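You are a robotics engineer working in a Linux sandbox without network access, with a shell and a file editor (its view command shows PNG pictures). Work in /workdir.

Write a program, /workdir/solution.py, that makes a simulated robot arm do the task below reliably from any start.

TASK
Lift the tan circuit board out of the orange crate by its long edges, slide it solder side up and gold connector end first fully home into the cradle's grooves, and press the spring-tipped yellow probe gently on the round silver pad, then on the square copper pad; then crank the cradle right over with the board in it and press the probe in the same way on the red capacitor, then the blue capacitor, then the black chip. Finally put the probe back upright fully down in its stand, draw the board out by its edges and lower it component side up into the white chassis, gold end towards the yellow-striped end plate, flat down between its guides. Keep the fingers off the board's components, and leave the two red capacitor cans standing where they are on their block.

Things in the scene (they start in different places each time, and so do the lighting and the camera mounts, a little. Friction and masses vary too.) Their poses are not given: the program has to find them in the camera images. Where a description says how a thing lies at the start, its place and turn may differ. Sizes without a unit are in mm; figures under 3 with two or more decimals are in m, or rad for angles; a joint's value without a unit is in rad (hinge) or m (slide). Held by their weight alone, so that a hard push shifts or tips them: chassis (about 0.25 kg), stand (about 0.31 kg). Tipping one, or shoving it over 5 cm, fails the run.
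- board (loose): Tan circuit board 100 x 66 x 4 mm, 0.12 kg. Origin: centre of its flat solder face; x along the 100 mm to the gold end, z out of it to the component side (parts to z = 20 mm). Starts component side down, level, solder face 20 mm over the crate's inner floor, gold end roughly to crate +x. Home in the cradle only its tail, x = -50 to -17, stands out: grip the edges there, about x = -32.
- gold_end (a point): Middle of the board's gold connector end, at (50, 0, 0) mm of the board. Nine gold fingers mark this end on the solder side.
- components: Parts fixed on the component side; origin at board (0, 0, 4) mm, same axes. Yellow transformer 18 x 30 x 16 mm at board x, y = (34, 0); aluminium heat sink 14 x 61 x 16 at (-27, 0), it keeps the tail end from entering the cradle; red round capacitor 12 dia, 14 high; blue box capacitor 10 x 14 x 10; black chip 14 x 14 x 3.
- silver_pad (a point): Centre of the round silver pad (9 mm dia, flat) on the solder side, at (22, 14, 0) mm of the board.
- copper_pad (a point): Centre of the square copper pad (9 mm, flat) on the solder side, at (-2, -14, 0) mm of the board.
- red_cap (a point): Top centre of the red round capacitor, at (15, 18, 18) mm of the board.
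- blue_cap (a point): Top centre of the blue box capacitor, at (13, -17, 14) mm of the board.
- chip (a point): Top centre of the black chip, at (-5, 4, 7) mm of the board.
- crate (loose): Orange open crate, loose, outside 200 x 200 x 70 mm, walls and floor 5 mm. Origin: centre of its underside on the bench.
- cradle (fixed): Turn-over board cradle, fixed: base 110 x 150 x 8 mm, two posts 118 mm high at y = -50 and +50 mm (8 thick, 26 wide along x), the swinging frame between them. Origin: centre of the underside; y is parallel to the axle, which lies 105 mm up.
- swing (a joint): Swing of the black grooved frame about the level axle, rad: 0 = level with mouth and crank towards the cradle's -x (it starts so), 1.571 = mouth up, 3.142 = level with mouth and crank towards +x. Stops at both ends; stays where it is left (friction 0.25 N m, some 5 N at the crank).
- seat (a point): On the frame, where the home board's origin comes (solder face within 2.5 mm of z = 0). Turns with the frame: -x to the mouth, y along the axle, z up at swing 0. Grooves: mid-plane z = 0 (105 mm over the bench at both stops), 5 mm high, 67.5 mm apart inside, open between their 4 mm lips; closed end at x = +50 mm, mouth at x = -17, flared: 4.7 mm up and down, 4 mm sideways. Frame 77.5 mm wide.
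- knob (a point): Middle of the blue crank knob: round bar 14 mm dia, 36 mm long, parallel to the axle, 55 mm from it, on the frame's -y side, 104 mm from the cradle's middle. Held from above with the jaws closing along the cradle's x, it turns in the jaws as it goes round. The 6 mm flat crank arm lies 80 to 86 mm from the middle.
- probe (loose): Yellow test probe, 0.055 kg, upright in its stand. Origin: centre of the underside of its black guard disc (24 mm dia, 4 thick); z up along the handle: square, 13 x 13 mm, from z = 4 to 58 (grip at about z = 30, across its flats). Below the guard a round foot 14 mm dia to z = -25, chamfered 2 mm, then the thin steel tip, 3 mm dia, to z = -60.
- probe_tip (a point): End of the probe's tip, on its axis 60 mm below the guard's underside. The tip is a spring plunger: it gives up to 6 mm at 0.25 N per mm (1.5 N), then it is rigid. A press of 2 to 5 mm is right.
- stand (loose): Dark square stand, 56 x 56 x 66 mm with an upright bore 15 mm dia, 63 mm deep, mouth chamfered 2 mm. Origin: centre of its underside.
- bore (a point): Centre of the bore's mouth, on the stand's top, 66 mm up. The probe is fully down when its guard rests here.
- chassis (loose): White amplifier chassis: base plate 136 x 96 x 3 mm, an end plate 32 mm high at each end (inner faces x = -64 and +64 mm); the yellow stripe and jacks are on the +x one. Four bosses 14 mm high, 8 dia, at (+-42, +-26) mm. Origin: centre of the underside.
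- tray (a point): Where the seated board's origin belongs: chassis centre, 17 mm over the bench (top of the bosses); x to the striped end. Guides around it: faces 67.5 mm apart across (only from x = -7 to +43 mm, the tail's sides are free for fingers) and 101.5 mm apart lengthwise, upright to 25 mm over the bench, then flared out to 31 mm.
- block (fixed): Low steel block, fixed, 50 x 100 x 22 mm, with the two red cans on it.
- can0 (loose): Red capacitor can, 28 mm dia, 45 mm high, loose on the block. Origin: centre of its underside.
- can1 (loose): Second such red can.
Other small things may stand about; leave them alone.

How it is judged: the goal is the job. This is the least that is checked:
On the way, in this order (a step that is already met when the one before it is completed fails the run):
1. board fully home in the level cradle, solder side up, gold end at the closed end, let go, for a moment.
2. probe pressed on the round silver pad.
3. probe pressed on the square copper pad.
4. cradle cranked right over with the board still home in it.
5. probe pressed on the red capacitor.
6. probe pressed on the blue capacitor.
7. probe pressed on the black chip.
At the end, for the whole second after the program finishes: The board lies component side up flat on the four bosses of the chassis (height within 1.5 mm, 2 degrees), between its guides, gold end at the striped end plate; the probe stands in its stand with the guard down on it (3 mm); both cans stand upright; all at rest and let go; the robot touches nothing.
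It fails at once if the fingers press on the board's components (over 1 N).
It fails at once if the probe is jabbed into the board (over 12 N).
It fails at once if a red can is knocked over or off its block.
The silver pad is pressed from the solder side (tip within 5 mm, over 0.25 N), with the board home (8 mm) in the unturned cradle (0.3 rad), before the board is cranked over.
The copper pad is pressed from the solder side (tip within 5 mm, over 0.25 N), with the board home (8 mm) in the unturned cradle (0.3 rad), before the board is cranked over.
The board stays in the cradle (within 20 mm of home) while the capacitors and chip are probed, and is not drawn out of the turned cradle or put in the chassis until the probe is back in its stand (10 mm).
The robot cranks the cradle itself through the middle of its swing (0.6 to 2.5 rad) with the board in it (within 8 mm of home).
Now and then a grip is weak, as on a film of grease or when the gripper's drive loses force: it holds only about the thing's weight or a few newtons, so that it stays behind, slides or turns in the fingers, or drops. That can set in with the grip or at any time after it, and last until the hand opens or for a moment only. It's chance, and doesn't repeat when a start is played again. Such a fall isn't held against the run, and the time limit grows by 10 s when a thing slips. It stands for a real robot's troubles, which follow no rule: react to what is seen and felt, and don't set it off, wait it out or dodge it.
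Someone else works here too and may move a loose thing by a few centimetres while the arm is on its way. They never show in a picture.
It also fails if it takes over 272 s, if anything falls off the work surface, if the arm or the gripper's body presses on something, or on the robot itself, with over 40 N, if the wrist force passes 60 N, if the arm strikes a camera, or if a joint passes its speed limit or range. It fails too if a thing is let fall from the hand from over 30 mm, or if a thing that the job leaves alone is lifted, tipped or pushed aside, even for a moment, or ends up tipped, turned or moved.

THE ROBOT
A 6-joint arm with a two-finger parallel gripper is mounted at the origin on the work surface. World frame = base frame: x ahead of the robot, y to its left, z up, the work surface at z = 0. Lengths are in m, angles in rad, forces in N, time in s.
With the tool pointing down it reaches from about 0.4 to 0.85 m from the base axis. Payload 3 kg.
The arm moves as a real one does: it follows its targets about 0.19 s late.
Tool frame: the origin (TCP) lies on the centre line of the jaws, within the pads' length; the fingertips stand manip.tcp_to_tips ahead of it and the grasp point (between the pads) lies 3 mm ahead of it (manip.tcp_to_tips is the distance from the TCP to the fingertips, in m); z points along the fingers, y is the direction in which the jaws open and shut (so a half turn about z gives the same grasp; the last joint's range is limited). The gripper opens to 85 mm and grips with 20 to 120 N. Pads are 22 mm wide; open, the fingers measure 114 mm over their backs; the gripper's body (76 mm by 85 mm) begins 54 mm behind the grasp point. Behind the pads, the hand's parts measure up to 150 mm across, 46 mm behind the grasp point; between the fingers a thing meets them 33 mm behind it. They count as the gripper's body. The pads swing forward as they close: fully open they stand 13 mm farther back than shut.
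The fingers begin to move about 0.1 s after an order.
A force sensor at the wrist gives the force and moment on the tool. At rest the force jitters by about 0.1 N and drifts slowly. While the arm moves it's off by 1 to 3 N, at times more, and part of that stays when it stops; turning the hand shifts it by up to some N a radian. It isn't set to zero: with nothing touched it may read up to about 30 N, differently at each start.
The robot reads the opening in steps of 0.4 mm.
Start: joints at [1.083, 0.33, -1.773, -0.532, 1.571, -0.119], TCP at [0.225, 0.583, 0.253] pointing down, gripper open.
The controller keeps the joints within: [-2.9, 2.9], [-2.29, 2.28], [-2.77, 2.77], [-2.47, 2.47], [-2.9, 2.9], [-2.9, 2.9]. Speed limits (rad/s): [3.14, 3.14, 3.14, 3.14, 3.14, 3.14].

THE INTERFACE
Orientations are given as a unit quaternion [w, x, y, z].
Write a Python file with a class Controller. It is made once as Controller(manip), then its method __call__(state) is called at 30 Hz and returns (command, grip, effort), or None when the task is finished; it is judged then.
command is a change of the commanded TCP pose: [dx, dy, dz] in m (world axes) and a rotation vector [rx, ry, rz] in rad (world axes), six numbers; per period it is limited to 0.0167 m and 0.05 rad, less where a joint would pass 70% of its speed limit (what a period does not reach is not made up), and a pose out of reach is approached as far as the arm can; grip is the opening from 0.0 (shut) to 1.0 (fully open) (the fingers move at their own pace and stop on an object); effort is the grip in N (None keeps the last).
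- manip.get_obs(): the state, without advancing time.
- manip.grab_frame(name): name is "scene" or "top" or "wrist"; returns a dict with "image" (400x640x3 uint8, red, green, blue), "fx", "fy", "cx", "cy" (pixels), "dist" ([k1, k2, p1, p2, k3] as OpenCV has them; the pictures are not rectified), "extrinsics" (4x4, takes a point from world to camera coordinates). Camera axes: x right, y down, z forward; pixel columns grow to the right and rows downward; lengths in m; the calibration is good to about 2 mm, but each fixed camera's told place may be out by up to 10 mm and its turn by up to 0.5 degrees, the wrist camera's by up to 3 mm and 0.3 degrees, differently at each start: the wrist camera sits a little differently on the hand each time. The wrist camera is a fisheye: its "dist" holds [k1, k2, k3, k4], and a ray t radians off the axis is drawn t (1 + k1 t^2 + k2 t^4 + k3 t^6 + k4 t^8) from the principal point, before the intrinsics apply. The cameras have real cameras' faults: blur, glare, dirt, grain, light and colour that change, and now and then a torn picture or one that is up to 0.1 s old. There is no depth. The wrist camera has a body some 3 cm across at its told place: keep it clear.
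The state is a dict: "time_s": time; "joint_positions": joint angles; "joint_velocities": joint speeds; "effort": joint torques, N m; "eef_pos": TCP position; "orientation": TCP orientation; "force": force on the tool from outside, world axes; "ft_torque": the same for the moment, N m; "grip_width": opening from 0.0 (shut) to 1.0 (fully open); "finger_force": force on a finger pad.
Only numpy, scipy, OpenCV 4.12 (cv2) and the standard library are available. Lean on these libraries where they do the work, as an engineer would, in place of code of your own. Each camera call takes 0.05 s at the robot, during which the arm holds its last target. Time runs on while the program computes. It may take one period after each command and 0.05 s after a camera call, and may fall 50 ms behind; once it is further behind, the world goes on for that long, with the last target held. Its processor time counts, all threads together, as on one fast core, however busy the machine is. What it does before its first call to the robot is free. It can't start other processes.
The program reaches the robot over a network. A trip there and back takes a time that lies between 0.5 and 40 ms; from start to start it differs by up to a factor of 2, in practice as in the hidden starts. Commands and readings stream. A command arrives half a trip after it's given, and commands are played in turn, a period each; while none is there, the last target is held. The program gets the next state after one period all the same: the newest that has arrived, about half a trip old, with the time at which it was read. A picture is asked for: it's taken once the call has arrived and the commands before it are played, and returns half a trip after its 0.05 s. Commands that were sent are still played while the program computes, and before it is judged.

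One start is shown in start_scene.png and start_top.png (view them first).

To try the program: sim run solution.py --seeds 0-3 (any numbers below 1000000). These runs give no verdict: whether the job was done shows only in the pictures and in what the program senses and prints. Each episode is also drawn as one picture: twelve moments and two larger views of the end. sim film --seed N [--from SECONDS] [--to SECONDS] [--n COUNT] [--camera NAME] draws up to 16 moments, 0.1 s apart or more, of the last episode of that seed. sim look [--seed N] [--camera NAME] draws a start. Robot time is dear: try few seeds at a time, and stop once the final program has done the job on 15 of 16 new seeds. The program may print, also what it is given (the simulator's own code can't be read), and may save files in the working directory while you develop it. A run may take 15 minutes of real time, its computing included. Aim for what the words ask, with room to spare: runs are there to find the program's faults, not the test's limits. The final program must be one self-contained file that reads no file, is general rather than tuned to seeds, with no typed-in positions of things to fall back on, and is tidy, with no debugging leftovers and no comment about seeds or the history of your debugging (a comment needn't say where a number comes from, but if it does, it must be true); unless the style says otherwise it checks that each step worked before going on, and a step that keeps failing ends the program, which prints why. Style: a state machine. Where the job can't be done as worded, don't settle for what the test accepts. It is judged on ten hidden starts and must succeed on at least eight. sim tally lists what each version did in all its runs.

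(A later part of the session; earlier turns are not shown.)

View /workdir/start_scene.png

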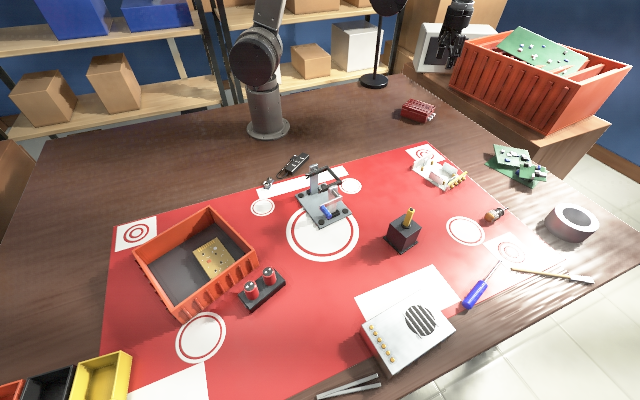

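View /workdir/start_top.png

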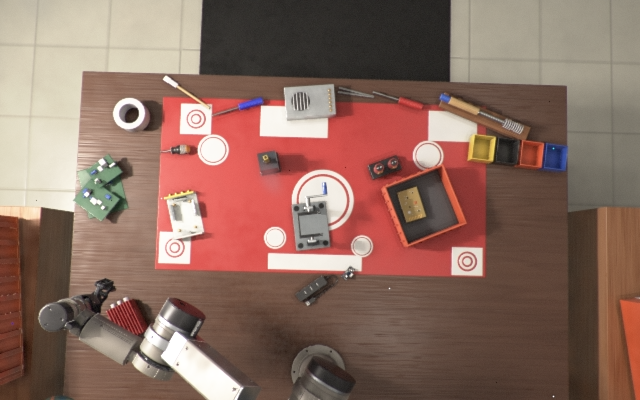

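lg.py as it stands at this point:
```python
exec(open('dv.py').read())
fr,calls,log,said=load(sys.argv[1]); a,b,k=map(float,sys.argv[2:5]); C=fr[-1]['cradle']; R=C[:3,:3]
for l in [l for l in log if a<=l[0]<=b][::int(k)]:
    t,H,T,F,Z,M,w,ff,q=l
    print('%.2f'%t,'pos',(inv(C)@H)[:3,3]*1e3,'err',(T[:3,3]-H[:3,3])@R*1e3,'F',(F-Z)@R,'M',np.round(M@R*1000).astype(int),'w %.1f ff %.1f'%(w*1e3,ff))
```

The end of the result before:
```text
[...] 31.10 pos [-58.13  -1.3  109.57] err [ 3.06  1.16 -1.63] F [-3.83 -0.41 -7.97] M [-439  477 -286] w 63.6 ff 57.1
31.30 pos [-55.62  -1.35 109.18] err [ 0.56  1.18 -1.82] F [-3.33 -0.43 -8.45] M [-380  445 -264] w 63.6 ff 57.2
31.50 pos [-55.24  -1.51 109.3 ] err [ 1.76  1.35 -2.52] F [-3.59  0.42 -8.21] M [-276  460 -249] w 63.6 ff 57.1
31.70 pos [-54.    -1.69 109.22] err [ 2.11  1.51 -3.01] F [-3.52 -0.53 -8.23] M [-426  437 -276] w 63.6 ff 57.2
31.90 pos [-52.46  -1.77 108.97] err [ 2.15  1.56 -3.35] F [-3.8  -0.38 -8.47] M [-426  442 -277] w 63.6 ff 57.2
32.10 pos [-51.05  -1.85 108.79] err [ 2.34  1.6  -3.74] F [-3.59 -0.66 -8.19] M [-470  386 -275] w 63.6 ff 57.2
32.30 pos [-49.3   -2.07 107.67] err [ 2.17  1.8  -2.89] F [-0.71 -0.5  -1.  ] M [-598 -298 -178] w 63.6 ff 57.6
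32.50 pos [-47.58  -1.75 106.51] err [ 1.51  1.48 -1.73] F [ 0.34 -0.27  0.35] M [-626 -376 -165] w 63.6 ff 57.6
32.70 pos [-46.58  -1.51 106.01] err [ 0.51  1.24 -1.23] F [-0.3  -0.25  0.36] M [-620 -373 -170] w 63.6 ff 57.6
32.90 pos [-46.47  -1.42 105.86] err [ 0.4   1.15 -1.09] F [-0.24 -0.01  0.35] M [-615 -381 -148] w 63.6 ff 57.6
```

```bash
cd /workdir; cat > kin.py <<'E'
exec(open('dv.py').read())
np.set_printoptions(precision=5,suppress=True,linewidth=160)
L=load(8995670514)[2][::15]+load(8995240037)[2][::15]
Q=np.array([l[8] for l in L]);H=np.array([l[1] for l in L])
print(Q.min(0),Q.max(0))
# tool-down: q2-q3+q4 const?
print(np.std(Q[:,1]-Q[:,2]+Q[:,3]),np.mean(Q[:,1]-Q[:,2]+Q[:,3]))
def fk(q,p):
    h,a,l1,l2,d,l3,l4,o2,o3=p
    return turn(z=q[0])@shift(a,d,h)@turn(y=q[1])@shift(o2,0,l1)@turn(y=-q[2])@shift(o3,0,l2)@turn(y=q[3])@shift(z=l3)@turn(z=S*(q[4]-np.pi/2))@turn(y=np.pi/2)@shift(z=l4)@turn(z=q[5]+O)
for S in (1,-1):
  for O in (0,np.pi):
    r=least_squares(lambda p:np.concatenate([np.r_[gap(fk(q,p),T)] for q,T in zip(Q[::2],H[::2])]),[.2,0,.4,.4,.07,.1,.3,0,0])
    print(S,O,r.x,np.abs(r.fun).max(),np.std(r.fun))
E
python3 kin.py; python3 lg.py 8995670514 57.5 60.6 3
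```

```text
[-0.78788  0.19317 -2.27423 -1.42027  1.55791 -2.387  ] [ 1.08298  0.84986 -1.4837  -0.4798   1.57521  2.14189]
0.0035683903490821654 1.5703607308917846
1 0 [0.27552 0.      0.3619  0.31484 0.07419 0.23202 0.2049  0.      0.     ] 3.1415925974494794 1.1708936148264313
1 3.141592653589793 [0.27552 0.      0.3619  0.31484 0.07419 0.23202 0.2049  0.      0.     ] 1.3911594098914293e-10 2.502147064349346e-11
-1 0 [ 0.18018  0.00002  0.36193  0.31485  0.07418  0.23203  0.10958 -0.       0.00001] 3.14159265358143 1.170893365060624
-1 3.141592653589793 [ 0.18018  0.00002  0.36193  0.31485  0.07418  0.23203  0.10958 -0.       0.00001] 0.025682108535792978 0.0015760862033170682
57.51 pos [  -5.45 -113.42  167.78] err [-33.75   7.06  -2.78] F [-1.05  1.07  1.34] M [  91  101 -246] w 40.2 ff 0.0
57.61 pos [ -23.36 -111.78  167.78] err [-26.18   6.91  -2.78] F [-0.09  3.11 -0.75] M [  92   80 -245] w 40.2 ff 0.0
57.71 pos [ -38.47 -110.08  167.79] err [-16.17   6.02  -2.79] F [ 0.7  -0.08  2.02] M [  97   96 -245] w 40.2 ff 0.0
57.81 pos [ -49.21 -108.59  167.79] err [-5.79  4.59 -5.7 ] F [-0.6   0.19  0.79] M [  83  101 -244] w 40.2 ff 0.0
57.91 pos [ -55.08 -107.69  167.39] err [  0.08   3.69 -17.95] F [-0.08  0.65  0.91] M [  82   72 -236] w 40.2 ff 0.0
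58.01 pos [ -57.18 -107.63  166.34] err [  2.18   3.63 -34.34] F [0.36 2.05 1.48] M [ 102   44 -236] w 40.2 ff 0.0
58.11 pos [ -57.77 -107.38  155.56] err [  2.77   3.38 -40.03] F [-1.22  2.22  0.74] M [  97   52 -234] w 40.2 ff 0.0
58.21 pos [ -57.99 -107.21  140.  ] err [  2.99   3.21 -34.23] F [ 0.53  2.42 -0.06] M [  90   60 -223] w 40.2 ff 0.0
58.31 pos [ -58.07 -107.14  125.28] err [  3.07   3.14 -20.28] F [ 0.28  1.52 -1.02] M [  94   57 -233] w 40.2 ff 0.0
58.41 pos [ -58.1  -106.75  115.23] err [  3.1    2.75 -10.23] F [0.07 0.02 0.14] M [ 101   40 -234] w 40.2 ff 0.0
58.51 pos [ -57.87 -106.24  110.14] err [ 2.87  2.24 -5.14] F [-0.57  1.56  0.36] M [  99   47 -237] w 40.2 ff 0.0
58.61 pos [ -57.68 -105.91  107.89] err [ 2.68  1.91 -2.89] F [-0.45  0.51  0.71] M [  88   46 -232] w 40.2 ff 0.0
58.71 pos [ -57.6  -105.68  106.83] err [ 2.6   1.68 -1.83] F [-0.53  0.59  0.7 ] M [ 100   51 -226] w 40.2 ff 0.0
58.81 pos [ -57.54 -105.53  106.28] err [ 2.54  1.53 -1.28] F [-0.18  0.94  0.43] M [  87   60 -247] w 40.2 ff 0.0
58.91 pos [ -57.5  -105.43  105.98] err [ 2.5   1.43 -0.98] F [-0.03  0.83  0.6 ] M [ 102   63 -237] w 40.2 ff 0.0
59.01 pos [ -57.48 -105.36  105.81] err [ 2.48  1.36 -0.81] F [-0.23  0.95  0.31] M [ 106   44 -229] w 40.2 ff 0.0
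59.11 pos [ -57.47 -105.34  105.73] err [ 2.47  1.34 -0.73] F [-0.42  1.04  0.52] M [ 103   65 -231] w 40.2 ff 0.0
59.21 pos [ -57.46 -105.31  105.67] err [ 2.46  1.31 -0.67] F [-0.14  1.04  0.56] M [ 111   46 -216] w 40.2 ff 0.0
59.31 pos [ -57.45 -105.3   105.64] err [ 2.07  1.1  -0.54] F [-0.24  0.92  0.49] M [ 113   48 -231] w 40.2 ff 0.0
59.41 pos [ -57.38 -105.07  105.47] err [ 2.38  1.07 -0.47] F [-0.51  1.02  0.69] M [  86   46 -226] w 40.2 ff 0.0
59.51 pos [ -57.23 -104.54  105.06] err [ 2.23  0.54 -0.06] F [-0.01  0.77  0.73] M [ 102   31 -238] w 40.2 ff 0.0
59.61 pos [ -57.15 -104.28  104.85] err [2.15 0.28 0.15] F [-0.09  0.83  0.56] M [  85   56 -226] w 40.2 ff 0.0
59.71 pos [ -57.13 -104.18  104.77] err [1.8  0.15 0.2 ] F [-0.11  0.89  0.66] M [  94   55 -242] w 40.2 ff 0.0
59.81 pos [ -57.11 -104.14  104.74] err [2.11 0.14 0.26] F [-0.17  0.93  0.48] M [ 110   40 -229] w 40.2 ff 0.0
59.91 pos [ -56.36 -104.03  104.72] err [1.36 0.03 0.28] F [-0.36  0.74  0.45] M [ 100   60 -219] w 40.2 ff 0.0
60.01 pos [ -54.96 -103.86  104.69] err [-0.04 -0.14  0.31] F [-0.16  1.22  0.25] M [ 104   61 -215] w 40.2 ff 0.0
60.11 pos [ -54.01 -103.76  104.69] err [-0.99 -0.24  0.31] F [-0.21  1.4   0.23] M [ 105   34 -240] w 40.2 ff 0.0
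60.21 pos [ -53.44 -103.7   104.7 ] err [-1.56 -0.3   0.3 ] F [-0.48  1.2   0.48] M [ 103   67 -228] w 40.2 ff 0.0
60.31 pos [ -53.11 -103.66  104.68] err [-1.89 -0.34  0.32] F [-0.54  1.06  0.29] M [  99   54 -238] w 40.2 ff 0.0
60.41 pos [ -52.95 -103.64  104.69] err [-1.04 -0.18  0.16] F [-0.41  1.16  0.31] M [ 111   45 -226] w 40.2 ff 0.0
60.51 pos [ -52.92 -103.63  104.68] err [-2.08 -0.37  0.32] F [-0.45  1.2   0.54] M [  94   52 -249] w 40.2 ff 0.0
```

```bash
cd /workdir; cat >> dv.py <<'E'
def fk(q): return turn(z=q[0])@shift(0,0.07419,0.27552)@turn(y=q[1])@shift(z=0.3619)@turn(y=-q[2])@shift(z=0.31484)@turn(y=q[3])@shift(z=0.23202)@turn(z=q[4]-np.pi/2)@turn(y=np.pi/2)@shift(z=0.2049)@turn(z=q[5]+np.pi)
def ik(T,q):
    q=q.copy()
    for _ in range(3):
        F=fk(q);J=np.array([np.r_[gap(F,fk(q+1e-6*e))]/1e-6 for e in np.eye(6)]).T
        q+=np.linalg.solve(J,np.r_[gap(F,T)])
    return q
def plot(t,series,name='m.png',W=1800,Hh=230):
    ims=[]
    for title,ys,lim in series:
        im=np.full((Hh,W,3),255,np.uint8); X=(t-t[0])/(t[-1]-t[0])*(W-1)
        st=1 if t[-1]-t[0]<40 else 5
        for s in range(int(t[0])+1,int(t[-1])+1):
            if s%st==0: x=int((s-t[0])/(t[-1]-t[0])*W); cv2.line(im,(x,0),(x,Hh),(230,230,230)); cv2.putText(im,str(s),(x,Hh-3),0,.4,(0,0,0))
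        for f in (-.5,0,.5): cv2.line(im,(0,int(Hh/2*(1-f))),(W,int(Hh/2*(1-f))),(200,200,200))
        for y,c in zip(ys,[(0,0,220),(0,150,0),(220,0,0),(0,0,0)]): cv2.polylines(im,[np.int32(np.c_[X,Hh/2*(1-np.clip(y/lim,-1,1))]*8)],False,c,1,cv2.LINE_AA,3)
        cv2.putText(im,'%s +-%g'%(title,lim),(5,15),0,.5,(0,0,0)); im[-1]=0; ims.append(im)
    cv2.imwrite(name,np.vstack(ims))
E
cat > t.py <<'E'
exec(open('dv.py').read())
import ast
L=load(8995240037)[2]; L=[l for l in L if 9<l[0]<45]
t=np.array([l[0] for l in L]);Q=np.array([l[8] for l in L]);C=np.array([ik(l[2],l[8]) for l in L])
tt=np.arange(t[0],t[-1],.005);Ci=np.array([np.interp(tt,t,C[:,j]) for j in range(6)]).T
from scipy.signal import lfilter
def model(p):
    y=np.array([np.interp(tt-p[0],tt,Ci[:,j]) for j in range(6)]).T-Ci[0]
    for tau in p[1:]:
        a=np.exp(-.005/tau); y=lfilter([1-a],[1,-a],y,axis=0)
    return np.array([np.interp(t,tt,y[:,j]) for j in range(6)]).T+Ci[0]
r=least_squares(lambda p:(model(p)-Q)[:,5],[.08,.06,.03],loss='soft_l1',f_scale=.002,diff_step=.05);print(r.x*1000)
M=model(r.x);V=np.gradient(M,t,axis=0)
plot(t,[('j%d'%(j+1),[(M-Q)[:,j]*1e3,np.tanh(V[:,j]/.02)*8],12) for j in range(6)])
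E
python3 t.py
```

View /workdir/m.png

```text
[120.09 102.3    2.41]
```

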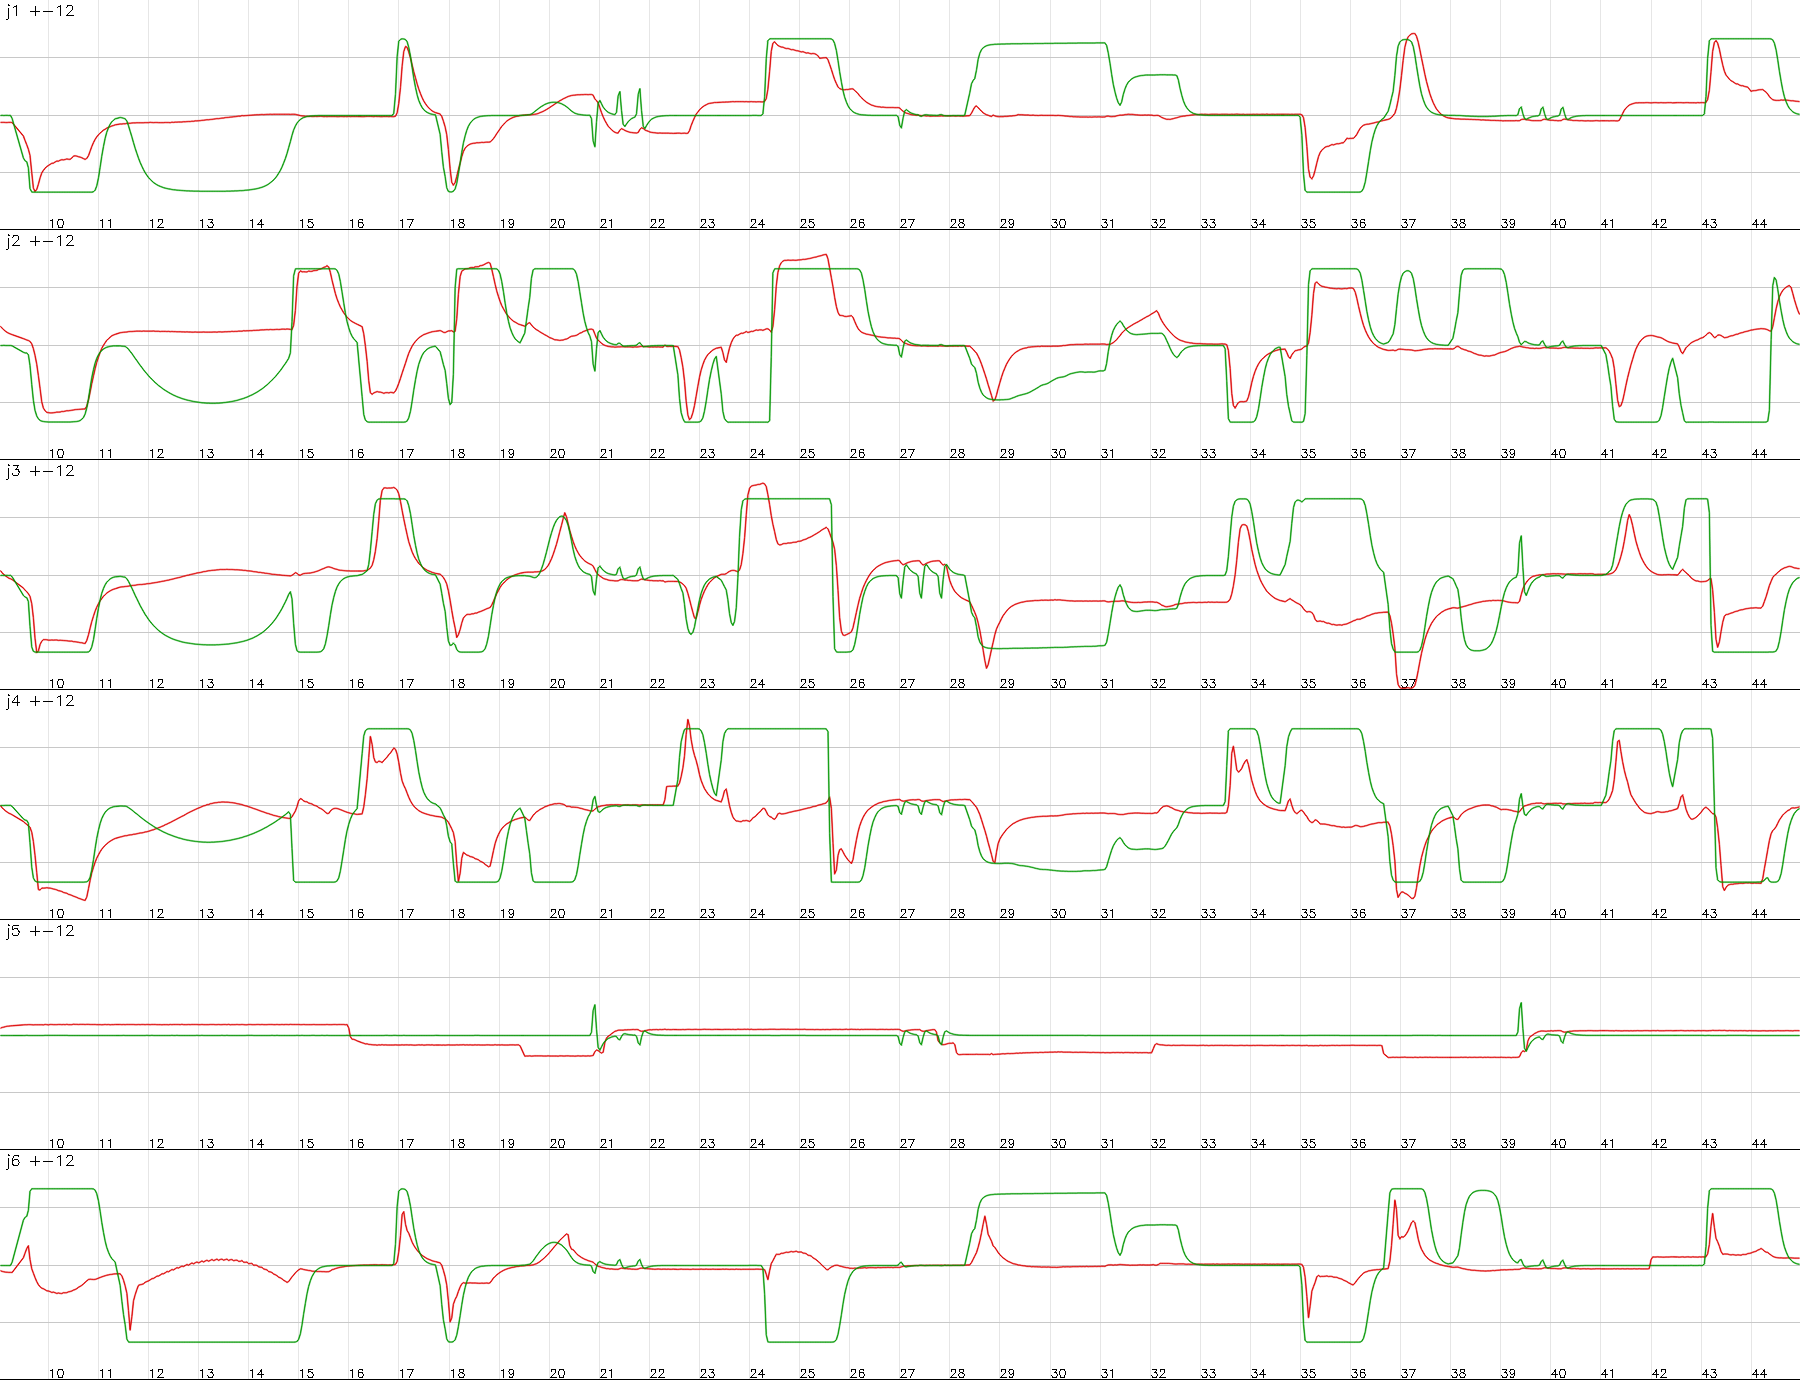

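```bash
cd /workdir; cat > sysid.py <<'E'
exec(open('/workdir/dv.py').read())
class Controller:
    def __init__(s,m): s.g=s.run(); s.log=[]; s.q=None
    def __call__(s,st):
        if s.q is None: s.q0=np.array(st['joint_positions']); s.q=s.q0.copy()
        q=next(s.g,None)
        if q is None: pickle.dump(s.log,open('data/sysid.pkl','wb')); return None
        q=s.q0+q*1e-3*np.ones(6); c=np.r_[gap(fk(s.q),fk(q))]; s.q=q
        s.log.append((st['time_s'],q-s.q0,st['joint_positions']-s.q0,st['effort'],st['joint_velocities'],st['force']))
        return c,1.0,40
    def run(s):
        x=0
        def ramp(d,T):
            nonlocal x
            n=max(1,int(T*30))
            for i in range(n): x+=d/n; yield x
        for d,T,w in [(20,.7,1),(1,0,1),(-2,0,2.5),(-2,0,2),(-10,0,1),(4,0,2.5),(10,0,1),(-10,3,.5),(20,2,.5),(-20,.7,.7),(10,.1,0),(-8,0,1.5),(-12,.1,0),(10,0,1.5)]:
            yield from ramp(d,T)
            if w: yield from ramp(0,w)
E
sim run sysid.py --seeds 1 | head -4; cat > t.py <<'E'
exec(open('dv.py').read())
L=pickle.load(open('data/sysid.pkl','rb'));t,C,Q,E,V,F=[np.array(x) for x in zip(*L)]
print([np.ptp(E[:,j]) for j in range(6)])
plot(t,[('j%d'%(j+1),[C[:,j]*1e3-12,Q[:,j]*1e3-12,(E[:,j]-E[:,j].mean())/np.ptp(E[:,j])*20],16) for j in range(6)],Hh=300)
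E
python3 t.py
```

View /workdir/m.png

```text
seed 1: ran (23.87 s)
  peaks (forces smoothed over 0.04 s; joint_speed as a share of its limit): {'wrist_N': 0.77, 'joint_speed': 0.02}
seed 1 drawn, picture: /workdir/pics/film_16_1.png
1 run
[np.float64(39.7545388754025), np.float64(71.30728782472926), np.float64(38.192344117840214), np.float64(19.132228022670287), np.float64(3.8890025357605595), np.float64(3.348784303487986)]
```

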